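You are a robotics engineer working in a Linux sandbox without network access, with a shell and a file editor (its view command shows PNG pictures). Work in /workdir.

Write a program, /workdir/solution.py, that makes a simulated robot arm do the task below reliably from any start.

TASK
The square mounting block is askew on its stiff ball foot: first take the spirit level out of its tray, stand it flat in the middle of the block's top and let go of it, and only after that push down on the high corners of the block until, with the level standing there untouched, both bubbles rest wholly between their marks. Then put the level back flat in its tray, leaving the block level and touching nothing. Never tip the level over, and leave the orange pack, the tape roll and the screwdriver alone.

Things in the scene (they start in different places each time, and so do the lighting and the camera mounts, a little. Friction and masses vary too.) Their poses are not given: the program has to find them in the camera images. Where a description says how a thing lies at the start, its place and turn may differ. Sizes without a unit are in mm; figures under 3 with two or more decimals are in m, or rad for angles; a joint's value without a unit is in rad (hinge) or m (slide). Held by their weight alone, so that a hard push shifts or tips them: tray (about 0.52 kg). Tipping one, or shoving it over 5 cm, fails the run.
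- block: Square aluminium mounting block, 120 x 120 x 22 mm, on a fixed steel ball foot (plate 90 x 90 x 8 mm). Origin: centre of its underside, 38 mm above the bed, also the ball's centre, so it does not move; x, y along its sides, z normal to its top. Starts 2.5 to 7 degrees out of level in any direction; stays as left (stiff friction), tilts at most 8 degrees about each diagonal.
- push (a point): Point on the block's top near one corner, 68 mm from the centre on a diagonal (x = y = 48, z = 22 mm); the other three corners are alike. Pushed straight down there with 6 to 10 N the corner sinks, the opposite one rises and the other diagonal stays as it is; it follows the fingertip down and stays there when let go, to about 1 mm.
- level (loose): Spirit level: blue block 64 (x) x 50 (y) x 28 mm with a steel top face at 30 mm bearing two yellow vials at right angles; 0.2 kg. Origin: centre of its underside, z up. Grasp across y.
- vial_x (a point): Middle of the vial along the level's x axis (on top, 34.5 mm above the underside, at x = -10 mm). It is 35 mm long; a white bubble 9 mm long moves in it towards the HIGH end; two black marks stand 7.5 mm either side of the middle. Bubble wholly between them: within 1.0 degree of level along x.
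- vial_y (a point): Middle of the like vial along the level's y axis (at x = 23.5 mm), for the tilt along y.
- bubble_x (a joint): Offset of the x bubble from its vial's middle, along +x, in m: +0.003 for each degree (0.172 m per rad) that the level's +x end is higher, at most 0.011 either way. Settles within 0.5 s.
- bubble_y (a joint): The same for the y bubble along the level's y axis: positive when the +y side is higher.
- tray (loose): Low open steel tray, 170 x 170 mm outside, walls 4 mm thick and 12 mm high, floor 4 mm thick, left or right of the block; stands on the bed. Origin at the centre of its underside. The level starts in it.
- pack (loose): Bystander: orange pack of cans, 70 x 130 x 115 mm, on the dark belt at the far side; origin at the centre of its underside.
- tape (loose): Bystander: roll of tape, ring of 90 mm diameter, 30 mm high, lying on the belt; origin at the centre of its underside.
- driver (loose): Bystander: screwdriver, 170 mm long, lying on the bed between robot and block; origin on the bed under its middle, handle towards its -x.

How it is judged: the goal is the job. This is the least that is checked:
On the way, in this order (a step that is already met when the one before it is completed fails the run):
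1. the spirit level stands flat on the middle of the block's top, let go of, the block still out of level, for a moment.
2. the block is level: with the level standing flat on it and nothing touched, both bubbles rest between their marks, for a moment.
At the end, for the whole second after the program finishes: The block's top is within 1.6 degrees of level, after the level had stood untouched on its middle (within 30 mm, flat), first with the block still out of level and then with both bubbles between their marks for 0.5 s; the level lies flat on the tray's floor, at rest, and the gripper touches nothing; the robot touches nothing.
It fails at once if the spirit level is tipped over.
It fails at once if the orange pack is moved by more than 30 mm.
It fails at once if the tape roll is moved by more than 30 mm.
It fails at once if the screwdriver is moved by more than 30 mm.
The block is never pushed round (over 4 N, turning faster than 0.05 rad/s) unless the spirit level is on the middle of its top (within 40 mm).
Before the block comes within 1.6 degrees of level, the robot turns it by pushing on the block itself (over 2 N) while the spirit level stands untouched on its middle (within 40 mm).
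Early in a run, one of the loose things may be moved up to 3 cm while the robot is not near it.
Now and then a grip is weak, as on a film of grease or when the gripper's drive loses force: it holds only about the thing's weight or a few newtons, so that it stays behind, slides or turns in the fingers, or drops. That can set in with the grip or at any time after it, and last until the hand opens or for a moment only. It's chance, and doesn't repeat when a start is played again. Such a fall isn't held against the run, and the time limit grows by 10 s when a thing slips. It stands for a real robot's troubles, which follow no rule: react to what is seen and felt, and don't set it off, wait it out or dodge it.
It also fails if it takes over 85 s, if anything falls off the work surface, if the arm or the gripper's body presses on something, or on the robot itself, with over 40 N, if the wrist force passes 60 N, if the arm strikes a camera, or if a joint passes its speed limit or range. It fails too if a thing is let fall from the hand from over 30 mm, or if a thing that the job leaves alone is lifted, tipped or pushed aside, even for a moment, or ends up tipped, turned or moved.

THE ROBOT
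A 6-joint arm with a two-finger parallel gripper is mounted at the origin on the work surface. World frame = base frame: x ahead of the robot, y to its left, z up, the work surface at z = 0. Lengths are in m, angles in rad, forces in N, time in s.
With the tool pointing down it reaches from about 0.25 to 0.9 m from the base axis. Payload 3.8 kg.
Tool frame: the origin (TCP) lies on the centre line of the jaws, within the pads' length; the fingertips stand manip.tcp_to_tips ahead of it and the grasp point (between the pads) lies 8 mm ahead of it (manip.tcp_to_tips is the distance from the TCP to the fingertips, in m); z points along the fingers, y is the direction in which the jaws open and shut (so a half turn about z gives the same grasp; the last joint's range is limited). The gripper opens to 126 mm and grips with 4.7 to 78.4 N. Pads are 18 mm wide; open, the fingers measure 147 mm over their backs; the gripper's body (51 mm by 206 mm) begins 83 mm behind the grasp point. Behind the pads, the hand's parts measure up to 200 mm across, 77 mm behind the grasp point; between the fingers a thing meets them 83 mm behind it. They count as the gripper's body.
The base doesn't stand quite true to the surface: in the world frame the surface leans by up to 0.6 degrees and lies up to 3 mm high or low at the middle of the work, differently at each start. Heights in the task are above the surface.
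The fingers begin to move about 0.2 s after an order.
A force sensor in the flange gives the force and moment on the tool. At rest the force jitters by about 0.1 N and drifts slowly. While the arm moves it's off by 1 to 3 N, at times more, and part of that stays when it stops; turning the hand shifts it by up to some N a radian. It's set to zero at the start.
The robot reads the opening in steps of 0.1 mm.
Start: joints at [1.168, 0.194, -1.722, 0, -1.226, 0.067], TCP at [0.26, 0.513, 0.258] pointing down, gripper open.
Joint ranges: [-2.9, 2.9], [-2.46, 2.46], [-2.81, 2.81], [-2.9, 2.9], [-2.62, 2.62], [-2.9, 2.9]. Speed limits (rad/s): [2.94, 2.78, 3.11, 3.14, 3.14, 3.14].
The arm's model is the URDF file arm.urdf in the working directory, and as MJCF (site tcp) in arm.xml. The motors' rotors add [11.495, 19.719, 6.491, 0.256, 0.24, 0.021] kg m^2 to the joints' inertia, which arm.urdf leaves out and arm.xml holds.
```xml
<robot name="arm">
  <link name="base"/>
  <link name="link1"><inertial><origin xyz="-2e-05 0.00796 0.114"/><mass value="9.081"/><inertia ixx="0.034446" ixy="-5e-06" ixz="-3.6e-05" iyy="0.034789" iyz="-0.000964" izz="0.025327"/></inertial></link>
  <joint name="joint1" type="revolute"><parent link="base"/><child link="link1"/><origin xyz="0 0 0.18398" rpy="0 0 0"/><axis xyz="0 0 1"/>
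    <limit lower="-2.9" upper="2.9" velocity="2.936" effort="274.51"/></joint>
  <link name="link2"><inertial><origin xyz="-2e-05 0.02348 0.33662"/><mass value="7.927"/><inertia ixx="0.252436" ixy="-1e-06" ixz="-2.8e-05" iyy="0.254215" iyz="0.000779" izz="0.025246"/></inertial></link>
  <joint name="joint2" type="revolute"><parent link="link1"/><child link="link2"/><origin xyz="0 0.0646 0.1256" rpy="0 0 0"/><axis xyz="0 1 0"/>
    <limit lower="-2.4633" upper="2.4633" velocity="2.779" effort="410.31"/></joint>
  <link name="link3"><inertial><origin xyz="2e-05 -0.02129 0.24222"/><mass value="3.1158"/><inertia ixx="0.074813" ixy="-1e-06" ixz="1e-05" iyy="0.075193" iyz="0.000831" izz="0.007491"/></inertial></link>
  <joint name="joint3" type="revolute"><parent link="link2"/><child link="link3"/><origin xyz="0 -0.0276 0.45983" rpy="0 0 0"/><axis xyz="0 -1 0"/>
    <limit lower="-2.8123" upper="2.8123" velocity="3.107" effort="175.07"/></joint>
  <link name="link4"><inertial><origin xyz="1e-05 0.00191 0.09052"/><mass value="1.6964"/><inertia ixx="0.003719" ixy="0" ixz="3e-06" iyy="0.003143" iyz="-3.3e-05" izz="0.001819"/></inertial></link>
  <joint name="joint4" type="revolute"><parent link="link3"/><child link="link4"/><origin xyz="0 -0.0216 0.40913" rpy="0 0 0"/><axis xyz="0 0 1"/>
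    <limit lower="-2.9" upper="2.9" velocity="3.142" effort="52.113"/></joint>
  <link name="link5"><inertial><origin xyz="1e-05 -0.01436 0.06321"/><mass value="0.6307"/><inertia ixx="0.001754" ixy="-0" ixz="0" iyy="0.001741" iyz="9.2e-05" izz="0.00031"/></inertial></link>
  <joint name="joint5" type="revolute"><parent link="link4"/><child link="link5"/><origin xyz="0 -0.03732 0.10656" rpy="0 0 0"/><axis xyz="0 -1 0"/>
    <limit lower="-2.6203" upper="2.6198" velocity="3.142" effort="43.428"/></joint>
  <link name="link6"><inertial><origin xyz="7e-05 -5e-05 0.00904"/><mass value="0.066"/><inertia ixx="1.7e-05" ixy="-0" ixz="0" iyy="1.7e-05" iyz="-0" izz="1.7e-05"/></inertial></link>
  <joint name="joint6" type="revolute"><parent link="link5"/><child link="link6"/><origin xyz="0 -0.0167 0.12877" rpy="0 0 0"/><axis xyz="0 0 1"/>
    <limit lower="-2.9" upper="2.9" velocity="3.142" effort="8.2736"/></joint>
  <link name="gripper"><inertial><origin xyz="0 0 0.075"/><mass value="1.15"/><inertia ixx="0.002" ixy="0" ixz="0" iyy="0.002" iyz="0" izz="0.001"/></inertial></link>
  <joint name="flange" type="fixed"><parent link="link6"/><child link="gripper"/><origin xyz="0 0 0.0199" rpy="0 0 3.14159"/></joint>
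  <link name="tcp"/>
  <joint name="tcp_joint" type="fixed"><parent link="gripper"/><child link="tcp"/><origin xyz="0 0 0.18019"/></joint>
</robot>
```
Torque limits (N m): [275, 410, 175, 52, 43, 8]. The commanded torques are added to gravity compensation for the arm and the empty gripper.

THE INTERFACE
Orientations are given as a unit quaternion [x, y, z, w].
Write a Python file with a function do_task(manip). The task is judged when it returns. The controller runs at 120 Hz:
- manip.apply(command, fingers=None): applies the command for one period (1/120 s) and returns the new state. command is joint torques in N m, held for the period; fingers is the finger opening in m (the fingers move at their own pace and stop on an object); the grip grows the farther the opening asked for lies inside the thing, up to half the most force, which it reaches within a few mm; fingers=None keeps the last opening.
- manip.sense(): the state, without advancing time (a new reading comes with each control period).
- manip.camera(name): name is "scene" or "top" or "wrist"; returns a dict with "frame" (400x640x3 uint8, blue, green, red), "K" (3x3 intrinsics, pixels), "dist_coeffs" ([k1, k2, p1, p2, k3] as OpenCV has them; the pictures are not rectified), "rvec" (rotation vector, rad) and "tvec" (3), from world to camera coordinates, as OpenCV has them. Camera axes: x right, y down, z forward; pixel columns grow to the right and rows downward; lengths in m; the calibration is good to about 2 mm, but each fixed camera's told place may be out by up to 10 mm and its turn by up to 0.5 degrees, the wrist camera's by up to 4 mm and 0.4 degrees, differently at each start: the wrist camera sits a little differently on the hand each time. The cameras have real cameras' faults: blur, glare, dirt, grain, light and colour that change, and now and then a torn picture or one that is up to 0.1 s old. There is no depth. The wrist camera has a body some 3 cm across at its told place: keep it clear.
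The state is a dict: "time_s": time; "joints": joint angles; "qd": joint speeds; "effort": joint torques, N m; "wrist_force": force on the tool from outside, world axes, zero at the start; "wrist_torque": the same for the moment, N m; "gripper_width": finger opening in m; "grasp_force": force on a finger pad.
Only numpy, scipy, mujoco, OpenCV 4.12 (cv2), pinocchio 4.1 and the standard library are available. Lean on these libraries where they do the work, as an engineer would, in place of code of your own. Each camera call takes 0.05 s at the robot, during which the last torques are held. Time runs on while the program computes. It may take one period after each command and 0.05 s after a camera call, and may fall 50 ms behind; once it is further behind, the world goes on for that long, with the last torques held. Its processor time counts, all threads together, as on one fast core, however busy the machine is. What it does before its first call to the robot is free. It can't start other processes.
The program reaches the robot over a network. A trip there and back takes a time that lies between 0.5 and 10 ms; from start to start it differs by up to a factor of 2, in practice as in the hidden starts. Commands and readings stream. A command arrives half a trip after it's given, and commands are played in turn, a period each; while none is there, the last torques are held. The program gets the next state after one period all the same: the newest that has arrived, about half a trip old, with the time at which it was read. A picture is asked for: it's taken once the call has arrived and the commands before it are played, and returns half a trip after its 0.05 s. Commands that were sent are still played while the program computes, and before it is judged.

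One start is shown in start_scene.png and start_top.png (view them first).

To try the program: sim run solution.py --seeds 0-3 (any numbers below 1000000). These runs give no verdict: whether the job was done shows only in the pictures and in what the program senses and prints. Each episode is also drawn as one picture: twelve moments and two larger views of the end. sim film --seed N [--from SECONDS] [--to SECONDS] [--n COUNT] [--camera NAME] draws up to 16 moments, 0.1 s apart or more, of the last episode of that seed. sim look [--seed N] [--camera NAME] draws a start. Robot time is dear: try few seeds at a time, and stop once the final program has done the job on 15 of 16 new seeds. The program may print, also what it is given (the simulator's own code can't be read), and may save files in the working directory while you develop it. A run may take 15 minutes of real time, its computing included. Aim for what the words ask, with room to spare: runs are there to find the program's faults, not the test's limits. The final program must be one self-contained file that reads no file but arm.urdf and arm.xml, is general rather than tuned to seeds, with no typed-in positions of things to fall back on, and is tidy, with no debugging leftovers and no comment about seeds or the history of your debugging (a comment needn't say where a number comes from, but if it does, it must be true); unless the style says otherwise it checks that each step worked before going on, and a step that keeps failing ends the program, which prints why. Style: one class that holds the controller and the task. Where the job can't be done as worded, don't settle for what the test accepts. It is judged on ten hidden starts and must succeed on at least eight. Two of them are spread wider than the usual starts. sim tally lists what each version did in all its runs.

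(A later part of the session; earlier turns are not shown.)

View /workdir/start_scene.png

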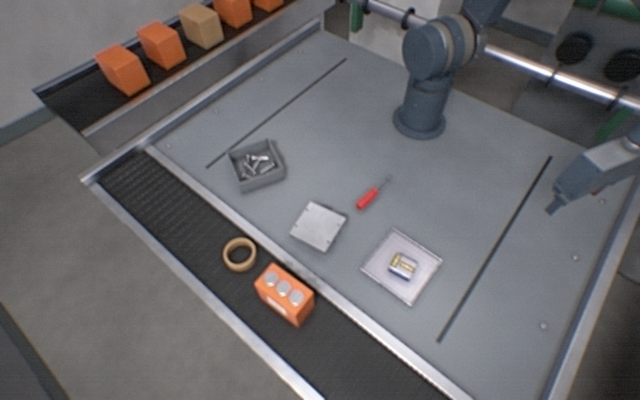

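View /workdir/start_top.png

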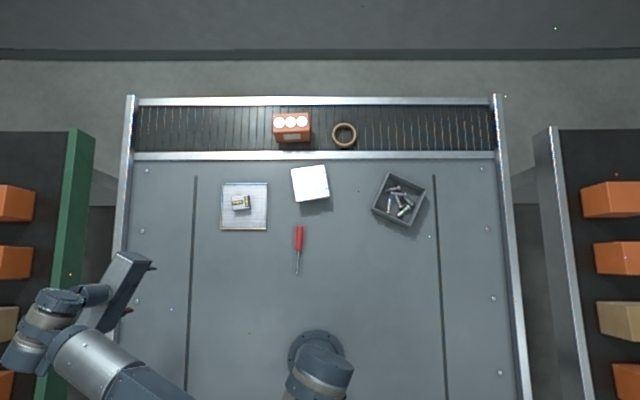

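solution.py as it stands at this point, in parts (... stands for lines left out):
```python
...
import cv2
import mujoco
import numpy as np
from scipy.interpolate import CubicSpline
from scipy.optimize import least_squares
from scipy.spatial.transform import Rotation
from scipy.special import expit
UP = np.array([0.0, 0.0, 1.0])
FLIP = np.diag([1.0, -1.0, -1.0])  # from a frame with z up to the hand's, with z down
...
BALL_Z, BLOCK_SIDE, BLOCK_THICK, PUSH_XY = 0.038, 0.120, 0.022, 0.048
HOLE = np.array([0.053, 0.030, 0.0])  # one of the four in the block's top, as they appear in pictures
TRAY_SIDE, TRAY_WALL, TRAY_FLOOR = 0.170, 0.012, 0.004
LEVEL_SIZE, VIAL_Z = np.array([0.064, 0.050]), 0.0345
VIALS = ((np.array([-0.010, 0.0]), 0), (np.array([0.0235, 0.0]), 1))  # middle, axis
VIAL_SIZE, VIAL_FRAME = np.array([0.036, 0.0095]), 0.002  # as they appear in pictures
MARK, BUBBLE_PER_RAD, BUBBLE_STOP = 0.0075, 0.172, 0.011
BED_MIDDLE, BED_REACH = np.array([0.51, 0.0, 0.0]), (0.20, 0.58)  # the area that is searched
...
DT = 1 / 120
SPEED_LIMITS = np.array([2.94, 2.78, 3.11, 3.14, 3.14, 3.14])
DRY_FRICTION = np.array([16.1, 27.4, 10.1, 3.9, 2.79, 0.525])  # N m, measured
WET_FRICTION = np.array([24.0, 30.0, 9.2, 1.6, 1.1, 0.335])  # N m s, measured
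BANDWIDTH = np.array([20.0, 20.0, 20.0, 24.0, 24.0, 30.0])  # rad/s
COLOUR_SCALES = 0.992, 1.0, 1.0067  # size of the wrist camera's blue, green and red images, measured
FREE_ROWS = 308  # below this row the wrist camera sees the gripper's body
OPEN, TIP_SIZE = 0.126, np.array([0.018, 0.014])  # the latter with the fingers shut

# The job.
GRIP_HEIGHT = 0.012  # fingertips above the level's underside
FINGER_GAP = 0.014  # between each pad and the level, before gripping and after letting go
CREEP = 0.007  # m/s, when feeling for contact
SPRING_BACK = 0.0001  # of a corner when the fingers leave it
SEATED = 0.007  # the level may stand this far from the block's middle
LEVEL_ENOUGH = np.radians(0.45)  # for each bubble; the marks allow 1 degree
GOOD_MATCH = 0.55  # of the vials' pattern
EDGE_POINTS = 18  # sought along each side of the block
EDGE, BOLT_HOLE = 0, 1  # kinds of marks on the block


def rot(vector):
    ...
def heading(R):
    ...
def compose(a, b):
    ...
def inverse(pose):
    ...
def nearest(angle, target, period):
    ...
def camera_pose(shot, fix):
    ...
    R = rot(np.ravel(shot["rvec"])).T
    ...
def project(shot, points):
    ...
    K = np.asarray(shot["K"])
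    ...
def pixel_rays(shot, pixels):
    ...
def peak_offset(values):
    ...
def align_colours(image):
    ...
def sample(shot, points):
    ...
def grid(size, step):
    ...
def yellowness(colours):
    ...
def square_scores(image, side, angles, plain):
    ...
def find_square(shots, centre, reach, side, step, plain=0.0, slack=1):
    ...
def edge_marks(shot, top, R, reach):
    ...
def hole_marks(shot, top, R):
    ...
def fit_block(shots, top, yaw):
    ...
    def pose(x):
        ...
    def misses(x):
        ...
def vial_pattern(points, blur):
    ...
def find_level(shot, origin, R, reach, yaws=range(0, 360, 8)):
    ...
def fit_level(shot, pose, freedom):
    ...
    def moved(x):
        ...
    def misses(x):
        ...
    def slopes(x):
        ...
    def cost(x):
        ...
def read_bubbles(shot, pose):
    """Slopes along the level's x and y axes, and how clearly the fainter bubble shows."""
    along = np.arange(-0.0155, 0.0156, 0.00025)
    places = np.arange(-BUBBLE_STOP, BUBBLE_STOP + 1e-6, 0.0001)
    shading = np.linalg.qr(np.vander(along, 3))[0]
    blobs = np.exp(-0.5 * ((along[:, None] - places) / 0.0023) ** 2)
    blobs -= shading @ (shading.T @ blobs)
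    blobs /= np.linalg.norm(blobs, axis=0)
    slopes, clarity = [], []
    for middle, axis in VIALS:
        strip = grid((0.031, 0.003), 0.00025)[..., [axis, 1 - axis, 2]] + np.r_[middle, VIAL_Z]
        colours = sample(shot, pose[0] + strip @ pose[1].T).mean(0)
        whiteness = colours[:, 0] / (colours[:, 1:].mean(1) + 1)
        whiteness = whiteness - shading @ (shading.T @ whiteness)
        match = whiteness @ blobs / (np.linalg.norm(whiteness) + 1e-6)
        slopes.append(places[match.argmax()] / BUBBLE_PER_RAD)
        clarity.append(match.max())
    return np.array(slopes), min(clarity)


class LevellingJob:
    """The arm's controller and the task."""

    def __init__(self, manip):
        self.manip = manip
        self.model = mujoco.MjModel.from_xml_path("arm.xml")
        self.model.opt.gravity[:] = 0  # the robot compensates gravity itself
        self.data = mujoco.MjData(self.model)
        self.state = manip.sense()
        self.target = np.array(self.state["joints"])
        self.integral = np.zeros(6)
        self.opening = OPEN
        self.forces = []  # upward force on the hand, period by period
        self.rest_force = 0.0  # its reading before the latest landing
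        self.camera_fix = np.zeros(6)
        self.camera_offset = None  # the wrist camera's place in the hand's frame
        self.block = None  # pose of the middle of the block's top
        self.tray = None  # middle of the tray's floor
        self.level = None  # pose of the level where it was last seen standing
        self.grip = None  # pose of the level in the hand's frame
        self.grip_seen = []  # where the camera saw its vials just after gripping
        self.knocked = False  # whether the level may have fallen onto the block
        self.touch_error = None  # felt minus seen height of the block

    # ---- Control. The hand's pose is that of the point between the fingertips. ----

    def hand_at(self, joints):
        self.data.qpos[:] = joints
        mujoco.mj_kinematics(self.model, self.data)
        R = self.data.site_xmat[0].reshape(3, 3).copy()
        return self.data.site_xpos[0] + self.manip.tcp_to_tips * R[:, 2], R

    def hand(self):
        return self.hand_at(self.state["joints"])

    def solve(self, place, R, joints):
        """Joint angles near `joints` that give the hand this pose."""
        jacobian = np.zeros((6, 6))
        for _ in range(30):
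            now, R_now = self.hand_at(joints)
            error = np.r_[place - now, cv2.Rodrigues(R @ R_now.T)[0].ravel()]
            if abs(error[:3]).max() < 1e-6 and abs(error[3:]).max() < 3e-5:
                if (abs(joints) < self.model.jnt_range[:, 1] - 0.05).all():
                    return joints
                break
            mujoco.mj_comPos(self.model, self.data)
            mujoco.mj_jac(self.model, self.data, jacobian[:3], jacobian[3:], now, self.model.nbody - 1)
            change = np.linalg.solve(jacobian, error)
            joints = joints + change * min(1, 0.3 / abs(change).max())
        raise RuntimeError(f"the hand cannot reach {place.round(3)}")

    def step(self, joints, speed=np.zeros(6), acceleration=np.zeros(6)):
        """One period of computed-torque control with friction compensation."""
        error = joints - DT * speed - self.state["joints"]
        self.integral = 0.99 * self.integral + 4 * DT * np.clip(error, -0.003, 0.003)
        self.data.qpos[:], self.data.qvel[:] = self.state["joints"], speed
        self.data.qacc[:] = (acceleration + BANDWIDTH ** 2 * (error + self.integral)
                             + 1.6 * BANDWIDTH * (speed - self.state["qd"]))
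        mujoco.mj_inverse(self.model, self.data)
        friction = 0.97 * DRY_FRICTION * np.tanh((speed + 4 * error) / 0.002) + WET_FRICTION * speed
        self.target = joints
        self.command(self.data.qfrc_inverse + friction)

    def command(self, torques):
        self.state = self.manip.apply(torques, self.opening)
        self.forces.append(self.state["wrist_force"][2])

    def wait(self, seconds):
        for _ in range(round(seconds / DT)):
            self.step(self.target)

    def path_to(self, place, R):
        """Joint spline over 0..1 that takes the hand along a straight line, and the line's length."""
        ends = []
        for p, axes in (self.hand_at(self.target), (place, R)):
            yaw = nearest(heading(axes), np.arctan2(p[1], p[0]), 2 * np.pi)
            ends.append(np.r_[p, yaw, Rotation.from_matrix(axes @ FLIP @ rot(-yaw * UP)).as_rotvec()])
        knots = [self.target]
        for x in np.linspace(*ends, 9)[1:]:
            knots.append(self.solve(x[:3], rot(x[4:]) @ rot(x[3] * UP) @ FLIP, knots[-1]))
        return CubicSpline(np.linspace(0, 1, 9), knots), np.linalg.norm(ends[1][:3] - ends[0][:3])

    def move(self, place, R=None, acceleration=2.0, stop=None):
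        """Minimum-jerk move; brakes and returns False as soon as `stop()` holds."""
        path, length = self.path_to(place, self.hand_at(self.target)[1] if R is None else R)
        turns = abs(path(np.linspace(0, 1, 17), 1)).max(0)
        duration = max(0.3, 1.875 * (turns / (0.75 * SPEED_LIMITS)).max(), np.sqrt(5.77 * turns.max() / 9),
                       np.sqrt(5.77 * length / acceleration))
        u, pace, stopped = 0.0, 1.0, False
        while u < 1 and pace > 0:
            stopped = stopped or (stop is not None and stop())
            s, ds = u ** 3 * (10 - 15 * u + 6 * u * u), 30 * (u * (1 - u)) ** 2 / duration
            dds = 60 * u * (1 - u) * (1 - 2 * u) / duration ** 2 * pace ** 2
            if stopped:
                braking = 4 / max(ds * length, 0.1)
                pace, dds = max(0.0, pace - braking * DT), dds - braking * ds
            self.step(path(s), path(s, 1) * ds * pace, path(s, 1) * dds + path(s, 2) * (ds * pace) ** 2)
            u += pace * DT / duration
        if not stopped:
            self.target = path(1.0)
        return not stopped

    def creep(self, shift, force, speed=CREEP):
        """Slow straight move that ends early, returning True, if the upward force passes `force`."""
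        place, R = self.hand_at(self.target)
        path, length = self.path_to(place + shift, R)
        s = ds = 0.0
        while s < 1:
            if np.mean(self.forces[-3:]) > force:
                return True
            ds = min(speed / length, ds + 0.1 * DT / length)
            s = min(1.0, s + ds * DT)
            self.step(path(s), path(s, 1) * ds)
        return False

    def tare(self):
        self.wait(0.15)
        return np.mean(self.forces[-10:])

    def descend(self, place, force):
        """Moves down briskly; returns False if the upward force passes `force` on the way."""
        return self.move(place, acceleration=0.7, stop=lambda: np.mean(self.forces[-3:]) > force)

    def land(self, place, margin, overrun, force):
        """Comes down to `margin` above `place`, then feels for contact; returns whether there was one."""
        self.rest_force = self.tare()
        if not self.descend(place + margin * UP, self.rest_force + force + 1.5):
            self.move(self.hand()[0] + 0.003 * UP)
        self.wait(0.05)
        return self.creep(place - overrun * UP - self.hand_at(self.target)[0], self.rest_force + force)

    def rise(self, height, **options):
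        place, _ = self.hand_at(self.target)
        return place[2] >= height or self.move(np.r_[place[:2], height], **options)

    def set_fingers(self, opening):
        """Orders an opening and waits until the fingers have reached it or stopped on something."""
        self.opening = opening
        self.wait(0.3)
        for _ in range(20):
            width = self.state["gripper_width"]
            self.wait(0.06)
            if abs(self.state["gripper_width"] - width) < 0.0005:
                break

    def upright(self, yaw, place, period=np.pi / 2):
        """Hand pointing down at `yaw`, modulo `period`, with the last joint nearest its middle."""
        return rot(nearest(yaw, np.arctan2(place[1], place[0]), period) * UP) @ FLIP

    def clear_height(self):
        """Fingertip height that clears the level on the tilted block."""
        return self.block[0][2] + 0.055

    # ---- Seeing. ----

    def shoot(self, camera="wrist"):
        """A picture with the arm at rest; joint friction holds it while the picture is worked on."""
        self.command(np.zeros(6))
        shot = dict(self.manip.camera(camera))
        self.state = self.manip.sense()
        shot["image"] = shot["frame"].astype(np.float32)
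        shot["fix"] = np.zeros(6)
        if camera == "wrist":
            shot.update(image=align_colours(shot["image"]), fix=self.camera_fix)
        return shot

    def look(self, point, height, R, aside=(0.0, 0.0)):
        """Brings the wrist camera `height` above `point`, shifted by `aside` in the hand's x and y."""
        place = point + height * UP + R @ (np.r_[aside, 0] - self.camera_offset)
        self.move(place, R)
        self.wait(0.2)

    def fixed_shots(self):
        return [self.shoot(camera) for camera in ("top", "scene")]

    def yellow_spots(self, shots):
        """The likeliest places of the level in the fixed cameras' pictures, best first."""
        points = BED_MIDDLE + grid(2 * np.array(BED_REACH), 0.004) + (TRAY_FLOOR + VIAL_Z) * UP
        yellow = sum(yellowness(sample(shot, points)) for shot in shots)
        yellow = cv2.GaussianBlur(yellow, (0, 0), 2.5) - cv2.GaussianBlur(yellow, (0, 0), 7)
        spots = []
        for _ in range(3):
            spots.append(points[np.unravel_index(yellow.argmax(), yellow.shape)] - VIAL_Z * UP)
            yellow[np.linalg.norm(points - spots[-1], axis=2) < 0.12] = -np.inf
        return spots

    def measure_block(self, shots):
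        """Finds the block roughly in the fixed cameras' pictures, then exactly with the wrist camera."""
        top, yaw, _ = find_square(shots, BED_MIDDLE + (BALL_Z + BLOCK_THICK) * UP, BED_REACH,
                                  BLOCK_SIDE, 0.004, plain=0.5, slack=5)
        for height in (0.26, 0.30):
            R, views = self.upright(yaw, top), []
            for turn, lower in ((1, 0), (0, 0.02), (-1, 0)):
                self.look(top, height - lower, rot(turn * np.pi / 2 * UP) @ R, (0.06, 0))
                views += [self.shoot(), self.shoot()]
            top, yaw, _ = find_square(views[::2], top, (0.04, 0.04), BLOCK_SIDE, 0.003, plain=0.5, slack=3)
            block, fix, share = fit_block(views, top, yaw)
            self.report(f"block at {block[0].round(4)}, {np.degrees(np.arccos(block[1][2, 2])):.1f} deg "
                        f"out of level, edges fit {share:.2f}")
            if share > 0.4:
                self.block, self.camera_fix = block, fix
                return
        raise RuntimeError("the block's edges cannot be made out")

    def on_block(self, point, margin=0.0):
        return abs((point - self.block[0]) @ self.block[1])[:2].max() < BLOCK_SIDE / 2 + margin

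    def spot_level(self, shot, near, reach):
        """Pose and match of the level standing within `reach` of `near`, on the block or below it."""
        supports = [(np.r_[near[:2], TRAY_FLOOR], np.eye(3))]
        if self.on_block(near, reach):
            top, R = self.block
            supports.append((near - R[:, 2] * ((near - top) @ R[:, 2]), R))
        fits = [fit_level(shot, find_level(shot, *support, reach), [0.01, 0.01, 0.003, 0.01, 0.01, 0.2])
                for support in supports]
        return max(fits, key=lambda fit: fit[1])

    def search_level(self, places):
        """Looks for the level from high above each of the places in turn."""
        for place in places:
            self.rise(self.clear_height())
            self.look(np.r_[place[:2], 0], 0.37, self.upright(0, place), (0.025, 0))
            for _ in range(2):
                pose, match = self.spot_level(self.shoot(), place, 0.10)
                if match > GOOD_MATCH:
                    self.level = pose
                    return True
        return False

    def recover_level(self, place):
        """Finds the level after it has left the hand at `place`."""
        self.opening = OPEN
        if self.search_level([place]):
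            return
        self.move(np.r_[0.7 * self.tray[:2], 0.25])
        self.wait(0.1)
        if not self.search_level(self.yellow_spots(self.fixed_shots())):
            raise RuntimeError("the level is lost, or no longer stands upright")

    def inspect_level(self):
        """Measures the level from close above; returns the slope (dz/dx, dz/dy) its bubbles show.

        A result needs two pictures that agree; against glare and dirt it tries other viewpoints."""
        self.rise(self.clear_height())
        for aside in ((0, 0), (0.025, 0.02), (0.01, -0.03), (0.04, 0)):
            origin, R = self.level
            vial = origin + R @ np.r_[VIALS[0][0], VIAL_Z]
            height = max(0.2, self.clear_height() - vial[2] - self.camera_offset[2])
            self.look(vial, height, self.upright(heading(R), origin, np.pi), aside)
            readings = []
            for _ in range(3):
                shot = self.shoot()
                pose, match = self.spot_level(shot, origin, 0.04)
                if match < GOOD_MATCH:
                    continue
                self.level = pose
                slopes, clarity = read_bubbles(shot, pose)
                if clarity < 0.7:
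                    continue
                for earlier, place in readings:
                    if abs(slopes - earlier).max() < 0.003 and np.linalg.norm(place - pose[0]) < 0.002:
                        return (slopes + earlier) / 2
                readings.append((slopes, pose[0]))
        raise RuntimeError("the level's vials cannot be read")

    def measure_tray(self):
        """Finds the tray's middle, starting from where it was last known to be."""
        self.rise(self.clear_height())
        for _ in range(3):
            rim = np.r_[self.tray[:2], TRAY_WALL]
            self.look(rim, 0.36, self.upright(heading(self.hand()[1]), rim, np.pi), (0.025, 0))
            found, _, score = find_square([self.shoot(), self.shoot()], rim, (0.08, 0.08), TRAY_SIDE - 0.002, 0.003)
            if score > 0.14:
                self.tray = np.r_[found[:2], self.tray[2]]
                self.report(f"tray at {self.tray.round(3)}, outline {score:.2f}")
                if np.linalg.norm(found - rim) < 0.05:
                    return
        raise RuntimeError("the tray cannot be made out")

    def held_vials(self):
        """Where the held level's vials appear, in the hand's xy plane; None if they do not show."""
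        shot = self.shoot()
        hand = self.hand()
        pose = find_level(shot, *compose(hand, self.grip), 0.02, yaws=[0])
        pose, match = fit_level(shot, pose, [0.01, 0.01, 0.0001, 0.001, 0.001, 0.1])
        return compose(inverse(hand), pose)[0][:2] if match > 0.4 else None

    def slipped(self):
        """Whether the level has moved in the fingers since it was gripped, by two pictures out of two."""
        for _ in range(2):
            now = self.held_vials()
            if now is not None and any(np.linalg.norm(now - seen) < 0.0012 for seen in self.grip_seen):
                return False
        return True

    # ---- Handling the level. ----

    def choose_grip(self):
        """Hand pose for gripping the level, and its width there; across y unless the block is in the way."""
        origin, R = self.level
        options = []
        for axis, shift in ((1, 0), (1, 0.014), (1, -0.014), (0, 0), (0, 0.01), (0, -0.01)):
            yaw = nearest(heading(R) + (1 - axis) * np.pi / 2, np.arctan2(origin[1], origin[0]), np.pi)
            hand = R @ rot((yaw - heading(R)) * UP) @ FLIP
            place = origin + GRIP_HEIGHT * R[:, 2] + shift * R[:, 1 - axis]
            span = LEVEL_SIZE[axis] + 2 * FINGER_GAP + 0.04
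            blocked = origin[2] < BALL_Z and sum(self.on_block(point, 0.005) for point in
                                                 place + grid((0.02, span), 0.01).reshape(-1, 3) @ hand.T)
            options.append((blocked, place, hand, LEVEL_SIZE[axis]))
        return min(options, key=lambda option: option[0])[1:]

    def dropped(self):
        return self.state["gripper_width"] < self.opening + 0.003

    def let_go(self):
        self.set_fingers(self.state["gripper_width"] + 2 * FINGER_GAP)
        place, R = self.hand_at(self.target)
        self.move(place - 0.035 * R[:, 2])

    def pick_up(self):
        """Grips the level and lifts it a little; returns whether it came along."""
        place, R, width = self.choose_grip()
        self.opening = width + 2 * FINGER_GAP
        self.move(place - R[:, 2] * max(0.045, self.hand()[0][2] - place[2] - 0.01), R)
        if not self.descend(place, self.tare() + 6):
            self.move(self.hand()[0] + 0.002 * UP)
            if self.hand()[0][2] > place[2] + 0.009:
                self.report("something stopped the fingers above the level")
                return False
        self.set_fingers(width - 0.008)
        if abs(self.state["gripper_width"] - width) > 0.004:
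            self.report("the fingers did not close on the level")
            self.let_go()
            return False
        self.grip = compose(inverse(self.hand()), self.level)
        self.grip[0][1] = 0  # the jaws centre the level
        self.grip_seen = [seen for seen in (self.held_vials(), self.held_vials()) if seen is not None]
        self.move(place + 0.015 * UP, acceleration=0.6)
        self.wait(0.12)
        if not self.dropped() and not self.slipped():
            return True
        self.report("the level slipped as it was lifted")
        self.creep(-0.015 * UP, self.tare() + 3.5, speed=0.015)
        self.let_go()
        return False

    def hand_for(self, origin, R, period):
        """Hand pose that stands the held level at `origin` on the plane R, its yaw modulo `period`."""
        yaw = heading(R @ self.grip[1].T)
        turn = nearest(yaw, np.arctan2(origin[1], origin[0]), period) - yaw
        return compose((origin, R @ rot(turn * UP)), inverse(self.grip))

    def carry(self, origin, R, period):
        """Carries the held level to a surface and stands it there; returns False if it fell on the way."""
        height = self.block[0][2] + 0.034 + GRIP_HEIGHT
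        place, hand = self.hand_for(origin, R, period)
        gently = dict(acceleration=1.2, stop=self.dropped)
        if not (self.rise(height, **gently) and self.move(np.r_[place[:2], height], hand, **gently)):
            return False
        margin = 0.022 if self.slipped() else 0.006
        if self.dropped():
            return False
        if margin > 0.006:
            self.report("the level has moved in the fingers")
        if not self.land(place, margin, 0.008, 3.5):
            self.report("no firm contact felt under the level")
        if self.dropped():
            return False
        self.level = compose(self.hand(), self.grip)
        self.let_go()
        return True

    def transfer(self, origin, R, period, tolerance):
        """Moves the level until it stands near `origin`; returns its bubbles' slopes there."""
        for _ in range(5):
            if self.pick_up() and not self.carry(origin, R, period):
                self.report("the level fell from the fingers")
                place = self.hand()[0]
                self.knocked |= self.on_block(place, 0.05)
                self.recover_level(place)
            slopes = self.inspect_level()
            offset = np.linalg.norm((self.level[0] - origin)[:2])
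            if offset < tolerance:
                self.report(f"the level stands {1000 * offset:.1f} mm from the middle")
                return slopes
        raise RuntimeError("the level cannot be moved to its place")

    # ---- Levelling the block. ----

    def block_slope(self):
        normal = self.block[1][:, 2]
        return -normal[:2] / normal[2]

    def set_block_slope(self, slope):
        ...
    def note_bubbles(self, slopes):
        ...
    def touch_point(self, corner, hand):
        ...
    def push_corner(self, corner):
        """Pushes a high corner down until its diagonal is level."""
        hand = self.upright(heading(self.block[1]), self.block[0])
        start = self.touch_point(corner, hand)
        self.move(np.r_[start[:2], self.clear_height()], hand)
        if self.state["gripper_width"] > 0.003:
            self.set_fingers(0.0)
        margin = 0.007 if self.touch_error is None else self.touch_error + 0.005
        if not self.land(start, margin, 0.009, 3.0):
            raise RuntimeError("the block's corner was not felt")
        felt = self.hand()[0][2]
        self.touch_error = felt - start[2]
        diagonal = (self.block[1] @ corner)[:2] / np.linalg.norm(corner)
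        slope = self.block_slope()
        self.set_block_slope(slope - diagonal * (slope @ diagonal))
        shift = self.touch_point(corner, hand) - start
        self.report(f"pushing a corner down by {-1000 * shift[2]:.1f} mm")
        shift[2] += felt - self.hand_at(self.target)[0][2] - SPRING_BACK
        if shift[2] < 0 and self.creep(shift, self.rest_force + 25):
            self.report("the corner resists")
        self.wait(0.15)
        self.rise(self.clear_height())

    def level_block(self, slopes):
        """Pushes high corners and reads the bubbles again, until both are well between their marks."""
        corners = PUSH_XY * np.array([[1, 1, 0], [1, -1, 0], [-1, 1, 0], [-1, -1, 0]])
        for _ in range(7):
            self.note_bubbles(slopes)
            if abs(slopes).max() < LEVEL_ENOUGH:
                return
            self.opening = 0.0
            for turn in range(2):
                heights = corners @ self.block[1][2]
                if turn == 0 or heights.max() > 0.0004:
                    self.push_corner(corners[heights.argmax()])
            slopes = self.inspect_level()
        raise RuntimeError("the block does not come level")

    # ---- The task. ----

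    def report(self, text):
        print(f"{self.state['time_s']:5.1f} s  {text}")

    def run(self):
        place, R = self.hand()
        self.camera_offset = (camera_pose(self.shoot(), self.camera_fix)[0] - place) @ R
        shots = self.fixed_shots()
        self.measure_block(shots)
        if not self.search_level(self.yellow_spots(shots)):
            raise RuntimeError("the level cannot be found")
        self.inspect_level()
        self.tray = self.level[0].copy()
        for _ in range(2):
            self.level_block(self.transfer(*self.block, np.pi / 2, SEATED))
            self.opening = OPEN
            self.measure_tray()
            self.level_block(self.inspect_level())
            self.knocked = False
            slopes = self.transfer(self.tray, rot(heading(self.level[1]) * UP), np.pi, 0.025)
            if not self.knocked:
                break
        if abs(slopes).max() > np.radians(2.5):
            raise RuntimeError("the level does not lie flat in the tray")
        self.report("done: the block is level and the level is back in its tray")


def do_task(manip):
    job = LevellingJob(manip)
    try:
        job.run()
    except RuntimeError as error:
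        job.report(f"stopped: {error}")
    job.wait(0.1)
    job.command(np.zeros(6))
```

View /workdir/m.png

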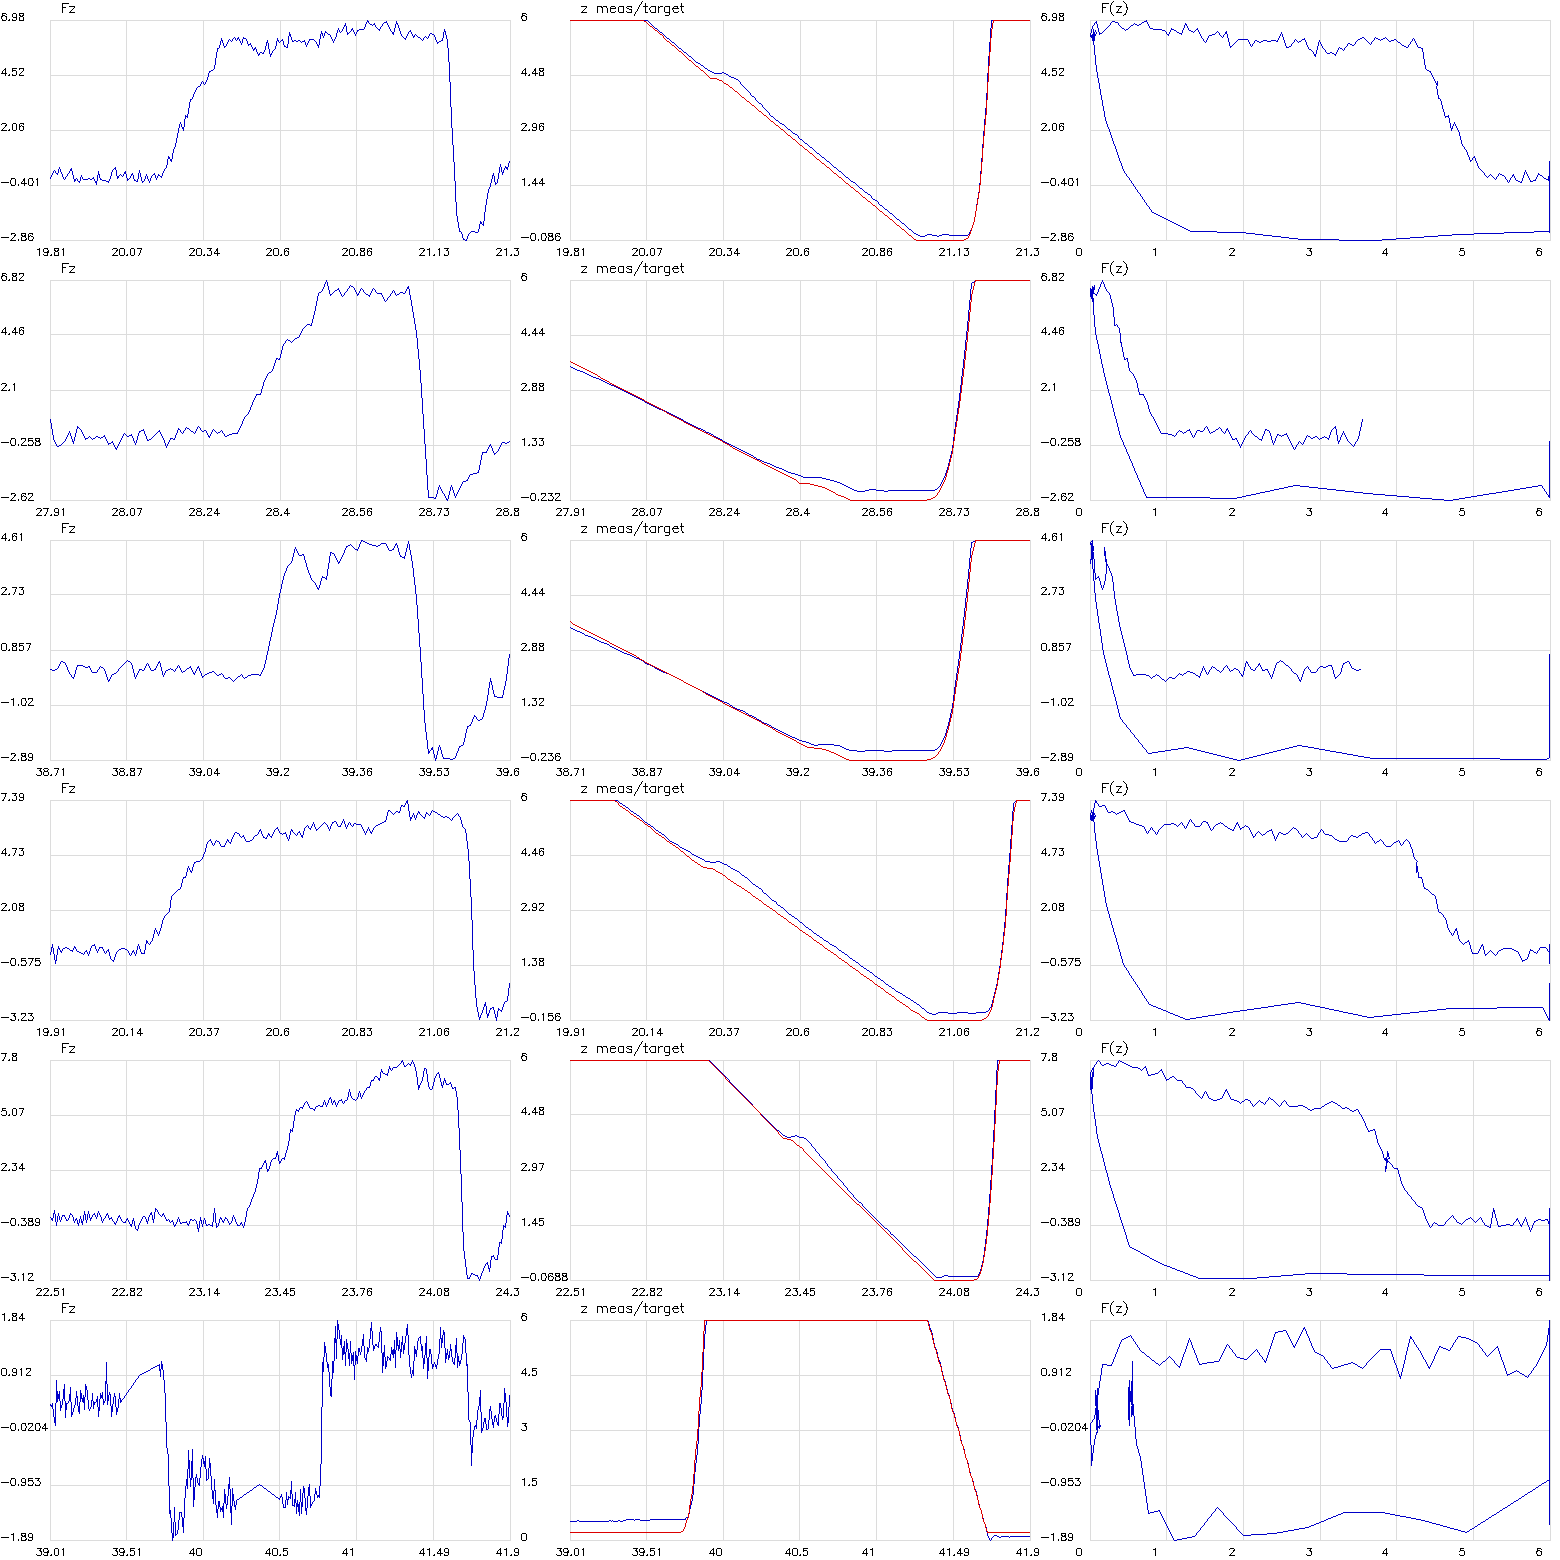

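```bash
cd /workdir; python3 - <<'E'
s=open('solution.py').read()
def between(a,b,new):
    global s
    i=s.index(a); j=s.index(b,i); s=s[:i]+new+s[j:]
def rep(a,b):
    global s
    assert s.count(a)==1,a; s=s.replace(a,b)
rep("SPRING_BACK = 0.0001  # of a corner when the fingers leave it","GIVE = 0.00045  # travel from feeling a corner until it yields, measured")
rep("SPRING_BACK","GIVE")
rep("LEVEL_ENOUGH = np.radians(0.45)  # for each bubble; the marks allow 1 degree","AIM, ACCEPT = np.radians([0.4, 0.7])  # for each bubble; the marks allow 1 degree")
rep("        self.knocked = False  # whether the level may have fallen onto the block\n","        self.levelled = False  # the bubbles have shown the block level, and nothing has hit it since\n")
rep("        self.camera_offset = None  # the wrist camera's place in the hand's frame\n","""        self.home = self.hand()
        # The wrist camera's place in the hand's frame.
        self.camera_offset = (camera_pose(self.shoot(), self.camera_fix)[0] - self.home[0]) @ self.home[1]
""")
between("    def descend(","    def rise(",'''    def descend(self, place, force):
        """Moves down; returns False if the upward force passes `force` or the level falls on the way."""
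        return self.move(place, acceleration=0.45, stop=lambda: self.pressing(force) or self.dropped())

    def land(self, place, margin, overrun, force):
        """Comes down to `margin` above `place`, then feels for contact; returns whether there was one."""
        self.rest_force = self.tare()
        if not self.descend(place + margin * UP, self.rest_force + force + 1.5):
            self.move(self.hand()[0] + 0.003 * UP)
        self.wait(0.05)
        return self.creep(place - overrun * UP - self.hand_at(self.target)[0], self.rest_force + force)

''')
rep('''ends early, returning True, if the upward force passes `force`."""''','''ends early, returning True, if the upward force passes `force`."""''')
rep('''        while s < 1:
            if np.mean(self.forces[-3:]) > force:''','''        while s < 1 and not self.dropped():
            if self.pressing(force):''')
rep("    def tare(self):",'''    def pressing(self, force):
        return np.mean(self.forces[-3:]) > force

    def dropped(self):
        """Whether the fingers have closed through the place where they held the level."""
        return self.grip is not None and self.state["gripper_width"] < self.opening + 0.003

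    def tare(self):''')
rep('''    def dropped(self):
        return self.state["gripper_width"] < self.opening + 0.003

    def let_go(self):
        self.set_fingers(self.state["gripper_width"] + 2 * FINGER_GAP)
''','''    def let_go(self):
        self.grip = None
        self.set_fingers(min(OPEN, self.state["gripper_width"] + 2 * FINGER_GAP))
''')
rep("# pose of the level in the hand's frame","# pose of the level in the hand's frame, while it is held")
rep('''    def fixed_shots(self):
''','''    def fixed_shots(self):
        """Pictures from both fixed cameras, with the arm out of their way."""
        if np.linalg.norm(self.hand()[0] - self.home[0]) > 0.01:
            self.move(*self.home)
''')
between("    def measure_block(","    def on_block(",'''    def measure_block(self, shots, height):
        """Finds the block roughly in `shots`, then exactly with the wrist camera from three sides."""
        top, yaw, _ = find_square(shots, BED_MIDDLE + (BALL_Z + BLOCK_THICK) * UP, BED_REACH,
                                  BLOCK_SIDE, 0.004, plain=0.5, slack=5)
        R, views = self.upright(yaw, top), []
        for turn, lower in ((1, 0), (0, 0.02), (-1, 0)):
            self.look(top, height - lower, rot(turn * np.pi / 2 * UP) @ R, (0.06, 0))
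            views += [self.shoot(), self.shoot()]
        top, yaw, _ = find_square(views[::2], top, (0.04, 0.04), BLOCK_SIDE, 0.003, plain=0.5, slack=3)
        block, fix, share = fit_block(views, top, yaw)
        self.report(f"block at {block[0].round(4)}, {np.degrees(np.arccos(block[1][2, 2])):.1f} deg "
                    f"out of level, edges fit {share:.2f}")
        if share > 0.4:
            self.block, self.camera_fix = block, fix
        return share > 0.4

''')
between("    def recover_level(","    def inspect_level(",'''    def relocate_level(self, places):
        """Finds the level at one of the places, or failing that wherever the fixed cameras suggest."""
        self.opening = OPEN
        if not (self.search_level(places) or self.search_level(self.yellow_spots(self.fixed_shots()))):
            raise RuntimeError("the level cannot be found standing upright")

''')
between("    def inspect_level(","        self.rise(self.clear_height())\n        for aside",'''    def inspect_level(self):
        """Measures the level from close above; returns the slopes that its two bubbles show.

        A result needs two pictures that agree; against glare and dirt it tries other viewpoints."""
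''')
rep('''                readings.append((slopes, pose[0]))
''','''                readings.append((slopes, pose[0]))
            if self.level[0] is origin:
                self.relocate_level([origin])
''')
rep('''        margin = 0.022 if self.slipped() else 0.006
''','''        if place[2] + 0.04 < height and not self.descend(place + 0.034 * UP, self.tare() + 6):
            return False
        margin = 0.022 if self.slipped() else 0.006
''')
rep('''        if not self.land(place, margin, 0.008, 3.5):
            self.report("no firm contact felt under the level")
        if self.dropped():
            return False
''','''        felt = self.land(place, margin, 0.008, 3.5)
        if self.dropped():
            return False
        if not felt:
            self.report("no firm contact felt under the level")
''')
rep('''        if not self.move''' if False else '''        if place[2] + 0.04 < height and not self.descend(place + 0.034 * UP, self.tare() + 6):
            return False
''','''        if place[2] + 0.04 < height:
            self.descend(place + 0.034 * UP, self.tare() + 6)
''')
between("    def transfer(","    # ---- Levelling",'''    def transfer(self, origin, R, period):
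        """One try at standing the level at `origin`; afterwards the hand is empty, whatever happened."""
        if self.pick_up() and not self.carry(origin, R, period):
            self.report("the level fell from the fingers")
            place, self.grip = self.hand()[0], None
            self.rise(self.clear_height())
            self.relocate_level([place])
            if self.on_block(place, 0.04) or self.on_block(self.level[0], 0.04):
                self.levelled = False

    def level_stands_at(self, origin, tolerance):
        return np.linalg.norm((self.level[0] - origin)[:2]) < tolerance

''')
rep('''        for _ in range(7):
            self.note_bubbles(slopes)
            if abs(slopes).max() < LEVEL_ENOUGH:
                return
''','''        for rounds in range(6):
            self.note_bubbles(slopes)
            if abs(slopes).max() < (AIM if rounds < 2 else ACCEPT):
                return True
            if not self.level_stands_at(self.block[0], SEATED + 0.003):
                return False
''')
rep('''until both are well between their marks."""''','''until both are well between their marks.

        Returns False if the level has left the middle and must be stood there again first."""''')
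rep("heights.max() > 0.0004","heights.max() > 0.00035")
between("    def run(self):","def do_task",'''    def survey(self):
        """Finds the block and the level."""
        for height in (0.26, 0.31):
            shots = self.fixed_shots()
            if self.measure_block(shots, height):
                self.relocate_level(self.yellow_spots(shots))
                return
        raise RuntimeError("the block cannot be made out")

    def run(self):
        """Each turn takes the step that the latest look at the level calls for, then looks again."""
        self.survey()
        slopes = self.inspect_level()
        self.tray = self.level[0].copy()
        for _ in range(10):
            if not self.levelled:
                if not self.level_stands_at(self.block[0], SEATED):
                    self.report("standing the level on the block")
                    self.transfer(*self.block, np.pi / 2)
                elif self.level_block(slopes):
                    self.opening = OPEN
                    self.measure_tray()
                    slopes = self.inspect_level()
                    self.levelled = abs(slopes).max() < ACCEPT
                    self.report(f"left alone, the bubbles show {np.degrees(slopes).round(2)} deg")
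                    continue
            elif self.level_stands_at(self.tray, 0.025) and abs(slopes).max() < np.radians(2):
                self.report("done: the block is level and the level lies flat in its tray")
                return
            else:
                self.report("putting the level back in its tray")
                self.transfer(self.tray, rot(heading(self.level[1]) * UP), np.pi)
            slopes = self.inspect_level()
        raise RuntimeError("the level cannot be moved to its place")


''')
open('solution.py','w').write(s)
E
cat solution.py hook.txt > dev.py; sim run dev.py --seeds 4-9 | grep -v -e drawn -e printed
```

```text
seed 4: ran (40.84 s, 3.32 s of it while the program computed)
  peaks (forces smoothed over 0.04 s; joint_speed as a share of its limit): {'wrist_N': 7.65, 'joint_speed': 0.74}
      6.0 s  block at [ 0.5968 -0.0666  0.059 ], 3.8 deg out of level, edges fit 0.94
      8.8 s  standing the level on the block
     18.5 s  bubbles show [ 3.6 -2. ] deg, expected [ 3.27 -2.02]
     21.0 s  pushing a corner down by 5.2 mm
     22.4 s      touch error 2.7
     24.6 s  pushing a corner down by 1.6 mm
     25.4 s      touch error 3.0
     26.9 s  bubbles show [-0.2  0.1] deg, expected [ 0.02 -0.02]
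     28.4 s  tray at [ 0.576  0.23  -0.002], outline 0.22
     30.0 s  left alone, the bubbles show [-0.2  0.1] deg
     30.0 s  putting the level back in its tray
     39.4 s  done: the block is level and the level lies flat in its tray
    key 8452 fix [-0.1  1.4 -0.6  2.7  0.9  0.3] held [[-0.5, -0.1], [-0.5, -0.1], [-0.5, -0.0], [-0.4, -0.1], [0.2, 0.0], [0.2, 0.0], [0.2, 0.0], [0.1, 0.1]]
seed 5: ran (39.75 s, 3.25 s of it while the program computed)
  peaks (forces smoothed over 0.04 s; joint_speed as a share of its limit): {'wrist_N': 6.86, 'joint_speed': 0.74}
      5.4 s  block at [0.5464 0.1026 0.0586], 3.5 deg out of level, edges fit 0.85
      8.2 s  standing the level on the block
     17.6 s  bubbles show [1.23 2.66] deg, expected [1.27 3.31]
     20.3 s  pushing a corner down by 3.6 mm
     21.4 s      touch error 1.4
     23.7 s  pushing a corner down by 1.4 mm
     24.6 s      touch error 1.4
     25.8 s  bubbles show [-0.13 -0.3 ] deg, expected [0.01 0.01]
     27.2 s  tray at [0.483 0.349 0.001], outline 0.21
     28.8 s  left alone, the bubbles show [-0.13 -0.32] deg
     28.8 s  putting the level back in its tray
     38.3 s  done: the block is level and the level lies flat in its tray
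    key 11418 fix [-1.1  2.9 -0.7 -0.8  0.1  0.3] held [[-0.0, 0.0], [-0.0, 0.0], [-0.0, 0.0], [0.0, 0.1], [0.4, 0.2], [0.4, 0.1], [0.3, 0.1], [0.4, 0.2]]
seed 6: ran (43.17 s, 3.28 s of it while the program computed)
  peaks (forces smoothed over 0.04 s; joint_speed as a share of its limit): {'wrist_N': 7.65, 'joint_speed': 0.75}
      6.0 s  block at [0.5687 0.0952 0.0618], 5.0 deg out of level, edges fit 0.83
     10.0 s  standing the level on the block
     20.0 s  bubbles show [3.6  2.56] deg, expected [3.91 3.14]
     22.8 s  pushing a corner down by 6.0 mm
     24.3 s      touch error 0.3
     26.7 s  pushing a corner down by 1.4 mm
     27.6 s      touch error -0.3
     29.0 s  bubbles show [0.1  0.18] deg, expected [0.03 0.03]
     30.4 s  tray at [ 0.504 -0.178  0.003], outline 0.20
     32.0 s  left alone, the bubbles show [0.07 0.2 ] deg
     32.0 s  putting the level back in its tray
     41.7 s  done: the block is level and the level lies flat in its tray
    key 35697 fix [-1.7 -0.6  1.8  1.5  3.   1.2] held [[-0.1, -0.1], [-0.1, -0.2], [-0.1, -0.2], [0.1, -0.3], [0.3, 0.0], [0.3, 0.0], [0.3, 0.0], [0.5, -0.1]]
seed 7: ran (47.59 s, 3.73 s of it while the program computed)
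  peaks (forces smoothed over 0.04 s; joint_speed as a share of its limit): {'wrist_N': 7.92, 'joint_speed': 0.75}
      5.4 s  block at [0.4948 0.0082 0.0602], 4.8 deg out of level, edges fit 0.84
      9.9 s  standing the level on the block
     19.4 s  bubbles show [ 3.53 -0.18] deg, expected [4.77 0.42]
     22.3 s  pushing a corner down by 4.2 mm
     23.6 s      touch error 0.2
     25.7 s  pushing a corner down by 4.5 mm
     27.0 s      touch error 1.0
     28.4 s  bubbles show [-0.47 -0.07] deg, expected [ 0.03 -0.01]
     31.0 s  pushing a corner down by 0.5 mm
     31.8 s      touch error -0.2
     33.0 s  bubbles show [-0.2   0.17] deg, expected [-0.2  0.2]
     34.9 s  tray at [ 0.446 -0.342 -0.002], outline 0.22
     36.6 s  left alone, the bubbles show [-0.2   0.17] deg
     36.6 s  putting the level back in its tray
     46.1 s  done: the block is level and the level lies flat in its tray
    key 16845 fix [ 1.  -0.2  0.3  2.4 -0.2 -0.3] held [[0.7, -0.1], [0.7, -0.1], [0.7, -0.1], [1.0, 0.0], [0.2, 0.0], [0.2, 0.0], [0.2, 0.0], [0.2, -0.2]]
seed 8: ran (42.66 s, 3.23 s of it while the program computed)
  peaks (forces smoothed over 0.04 s; joint_speed as a share of its limit): {'wrist_N': 8.45, 'joint_speed': 0.74}
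      5.4 s  block at [0.5273 0.1031 0.0595], 4.8 deg out of level, edges fit 0.90
      9.6 s  standing the level on the block
     19.1 s  bubbles show [-2.56 -3.63] deg, expected [-2.77 -3.94]
     22.1 s  pushing a corner down by 6.0 mm
     23.7 s      touch error -0.2
     26.0 s  pushing a corner down by 1.3 mm
     26.8 s      touch error -0.5
     28.3 s  bubbles show [-0.    0.13] deg, expected [-0.03 -0.03]
     29.8 s  tray at [ 0.508 -0.249  0.001], outline 0.22
     31.6 s  left alone, the bubbles show [-0.   0.1] deg
     31.6 s  putting the level back in its tray
     41.2 s  done: the block is level and the level lies flat in its tray
    key 46865 fix [ 1.5 -0.9 -0.7  0.6 -2.  -0.9] held [[0.0, 0.1], [0.0, 0.1], [0.0, 0.1], [-0.4, -0.0], [-0.1, -0.2], [-0.1, -0.2], [-0.1, -0.2], [-0.1, -0.4]]
seed 9: ran (47.97 s, 3.87 s of it while the program computed)
  peaks (forces smoothed over 0.04 s; joint_speed as a share of its limit): {'wrist_N': 7.94, 'joint_speed': 0.74}
      5.8 s  block at [ 0.5251 -0.1258  0.0597], 6.0 deg out of level, edges fit 0.94
      9.8 s  standing the level on the block
     19.9 s  bubbles show [-3.63 -0.33] deg, expected [-5.96 -0.49]
     22.9 s  pushing a corner down by 5.3 mm
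     24.3 s      touch error -0.3
     26.6 s  pushing a corner down by 5.5 mm
     28.1 s      touch error -0.7
     29.3 s  bubbles show [ 0.48 -0.37] deg, expected [-0.05 -0.02]
     32.0 s  pushing a corner down by 0.8 mm
     32.7 s      touch error -0.8
     34.2 s  bubbles show [-0.07  0.15] deg, expected [0.06 0.06]
     35.7 s  tray at [ 0.474 -0.424 -0.002], outline 0.22
     37.3 s  left alone, the bubbles show [-0.05  0.17] deg
     37.3 s  putting the level back in its tray
     46.5 s  done: the block is level and the level lies flat in its tray
    key 830 fix [-1.7  0.  -0.2 -2.  -0.2  0.4] held [[-1.7, -0.3], [-1.7, -0.3], [-1.7, -0.3], [-1.1, -0.5], [0.0, -0.1], [-0.0, -0.2], [0.0, -0.2], [0.1, -0.2]]
6 run
```

```bash
cd /workdir; cat > inj.txt <<'E'

# test harness: open the fingers briefly at a chosen distance from the block
CASES = {7791: (False, .17), 8452: (True, .005), 11418: (False, .125), 35697: (True, .10)}
INJ = dict(left=None)
_c2 = LevellingJob.command
def command2(self, t):
    if self.grip is not None and INJ['left'] is None:
        back, dist = CASES[int(abs(PICS[1]['tvec'][0]) * 1e6)]
        d = np.linalg.norm((self.hand()[0] - self.block[0])[:2])
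        if self.levelled == back and self.hand()[0][2] > .08 and ((d > dist - .004) if back else (d < dist + .1)):
            INJ['left'] = 14; self.report('INJECTED DROP')
    if INJ['left']:
        INJ['left'] -= 1; keep = self.opening; self.opening = .07; _c2(self, t); self.opening = keep
    else: _c2(self, t)
LevellingJob.command = command2
E
cat solution.py hook.txt inj.txt > devinj.py; sim run devinj.py --seeds 1,4 | grep -v -e printed -e touch
```

```text
seed 1: stopped at 0.00 s: the program stopped with an error, or used up its computing time (0.0 s)
  peaks (forces smoothed over 0.04 s; joint_speed as a share of its limit): {'wrist_N': 0.0, 'joint_speed': 0.0}
    Traceback (most recent call last):
      File "/workdir/devinj.py", line 857, in do_task
        try: _do(manip)
             ~~~^^^^^^^
      File "/workdir/devinj.py", line 831, in do_task
        job = LevellingJob(manip)
      File "/workdir/devinj.py", line 343, in __init__
        self.camera_offset = (camera_pose(self.shoot(), self.camera_fix)[0] - self.home[0]) @ self.home[1]
                                          ~~~~~~~~~~^^
      File "/workdir/devinj.py", line 846, in shoot
        s = _shoot(self, camera); PICS.append({**{k: v for k, v in s.items() if k != 'image'}, 'name': camera, 't': self.state['time_s'], 'hand': self.hand()}); return s
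      File "/workdir/devinj.py", line 492, in shoot
        self.command(np.zeros(6))
        ~~~~~~~~~~~~^^^^^^^^^^^^^
      File "/workdir/devinj.py", line 872, in command2
        if self.grip is not None and INJ['left'] is None:
           ^^^^^^^^^
    AttributeError: 'LevellingJob' object has no attribute 'grip'
    
    During handling of the above exception, another exception occurred:
    
    Traceback (most recent call last):
      File "/workdir/devinj.py", line 859, in do_task
        key = int(abs(PICS[1]['tvec'][0]) * 1e6); print('key', key, 'fix', (PICS[-1]['fix']*1000).round(1), 'held', HV)
                      ~~~~^^^
    IndexError: list index out of range
seed 4: stopped at 0.00 s: the program stopped with an error, or used up its computing time (0.0 s)
  peaks (forces smoothed over 0.04 s; joint_speed as a share of its limit): {'wrist_N': 0.0, 'joint_speed': 0.0}
    Traceback (most recent call last):
      File "/workdir/devinj.py", line 857, in do_task
        try: _do(manip)
             ~~~^^^^^^^
      File "/workdir/devinj.py", line 831, in do_task
        job = LevellingJob(manip)
      File "/workdir/devinj.py", line 343, in __init__
        self.camera_offset = (camera_pose(self.shoot(), self.camera_fix)[0] - self.home[0]) @ self.home[1]
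                                          ~~~~~~~~~~^^
      File "/workdir/devinj.py", line 846, in shoot
        s = _shoot(self, camera); PICS.append({**{k: v for k, v in s.items() if k != 'image'}, 'name': camera, 't': self.state['time_s'], 'hand': self.hand()}); return s
      File "/workdir/devinj.py", line 492, in shoot
        self.command(np.zeros(6))
        ~~~~~~~~~~~~^^^^^^^^^^^^^
      File "/workdir/devinj.py", line 872, in command2
        if self.grip is not None and INJ['left'] is None:
           ^^^^^^^^^
    AttributeError: 'LevellingJob' object has no attribute 'grip'
    
    During handling of the above exception, another exception occurred:
    
    Traceback (most recent call last):
      File "/workdir/devinj.py", line 859, in do_task
        key = int(abs(PICS[1]['tvec'][0]) * 1e6); print('key', key, 'fix', (PICS[-1]['fix']*1000).round(1), 'held', HV)
                      ~~~~^^^
    IndexError: list index out of range
2 run
```

```bash
cd /workdir; python3 - <<'E'
s=open('solution.py').read()
def rep(a,b):
    global s
    assert s.count(a)==1,a; s=s.replace(a,b)
rep("""        # The wrist camera's place in the hand's frame.
        self.camera_offset = (camera_pose(self.shoot(), self.camera_fix)[0] - self.home[0]) @ self.home[1]
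""","        self.camera_offset = None  # the wrist camera's place in the hand's frame\n")
rep('''block and the level."""
''','''block and the level."""
        self.camera_offset = (camera_pose(self.shoot(), self.camera_fix)[0] - self.home[0]) @ self.home[1]
''')
open('solution.py','w').write(s)
E
wc -l solution.py; cat solution.py hook.txt inj.txt > devinj.py; sim run devinj.py --seeds 1,4 | grep -v -e printed -e touch
```

```text
837 solution.py
seed 1: ran (46.65 s, 3.72 s of it while the program computed)
  peaks (forces smoothed over 0.04 s; joint_speed as a share of its limit): {'wrist_N': 9.07, 'joint_speed': 0.74}
      5.3 s  block at [0.563  0.0363 0.0594], 2.9 deg out of level, edges fit 0.93
      8.3 s  standing the level on the block
     11.9 s  INJECTED DROP
     12.4 s  the level fell from the fingers
     14.5 s  standing the level on the block
     24.1 s  bubbles show [ 2.83 -1.83] deg, expected [ 2.14 -1.98]
     27.1 s  pushing a corner down by 4.4 mm
     30.7 s  pushing a corner down by 1.0 mm
     32.9 s  bubbles show [-0.2 -0.1] deg, expected [ 0.01 -0.01]
     34.3 s  tray at [ 0.597  0.293 -0.002], outline 0.21
     35.9 s  left alone, the bubbles show [-0.18 -0.1 ] deg
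     35.9 s  putting the level back in its tray
     45.1 s  done: the block is level and the level lies flat in its tray
    key 7791 fix [ 2.1 -0.8 -0.8  3.6  3.   0.3] held [[-0.6, -0.2], [-0.5, -0.2], [-0.5, -0.1], [-0.1, -0.1], [-0.1, -0.1], [-0.1, -0.1], [-0.1, -0.1], [-0.0, -0.1], [0.0, -0.1], [-0.0, -0.1], [-0.1, -0.0]]
seed 4: ran (76.8 s, 6.88 s of it while the program computed)
  peaks (forces smoothed over 0.04 s; joint_speed as a share of its limit): {'wrist_N': 7.64, 'joint_speed': 0.74}
      6.0 s  block at [ 0.5968 -0.0666  0.059 ], 3.8 deg out of level, edges fit 0.94
      8.7 s  standing the level on the block
     11.9 s  the level slipped as it was lifted
     15.4 s  standing the level on the block
     25.0 s  bubbles show [ 3.6  -2.03] deg, expected [ 3.25 -1.99]
     27.5 s  pushing a corner down by 5.2 mm
     31.1 s  pushing a corner down by 1.5 mm
     33.4 s  bubbles show [-0.17  0.13] deg, expected [ 0.02 -0.02]
     34.9 s  tray at [ 0.579  0.23  -0.002], outline 0.22
     36.6 s  left alone, the bubbles show [-0.2   0.13] deg
     36.6 s  putting the level back in its tray
     39.6 s  the level slipped as it was lifted
     42.8 s  putting the level back in its tray
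     46.1 s  INJECTED DROP
     46.8 s  the level fell from the fingers
     49.7 s  standing the level on the block
     58.0 s  bubbles show [-1.   -0.77] deg, expected [-0.17  0.13]
     60.7 s  pushing a corner down by 1.7 mm
     62.8 s  bubbles show [0.05 0.23] deg, expected [-0.12  0.12]
     64.3 s  tray at [ 0.576  0.227 -0.002], outline 0.22
     66.0 s  left alone, the bubbles show [0.03 0.23] deg
     66.0 s  putting the level back in its tray
     75.3 s  done: the block is level and the level lies flat in its tray
    key 8452 fix [-0.   1.4 -0.6  2.6  0.6  0.2] held [[-0.5, -0.0], [-0.6, 0.1], [3.6, 0.7], [3.6, 0.7], [-0.4, -0.0], [-0.4, 0.0], [-0.4, 0.0], [-0.3, -0.0], [0.0, 0.1], [0.0, 0.1], [4.1, 0.7], [4.1, 0.6], [-0.0, 0.1], [-0.1, 0.1], [-0.0, 0.1], [-0.0, -0.1], [-0.0, -0.1], [-0.0, -0.1], [0.0, -0.1], [0.3, 0.0], [0.3, 0.0], [0.3, 0.0], [0.1, 0.1]]
seed 1 drawn, picture: /workdir/pics/film_37_1.png
seed 4 drawn, picture: /workdir/pics/film_37_4.png
2 run
```

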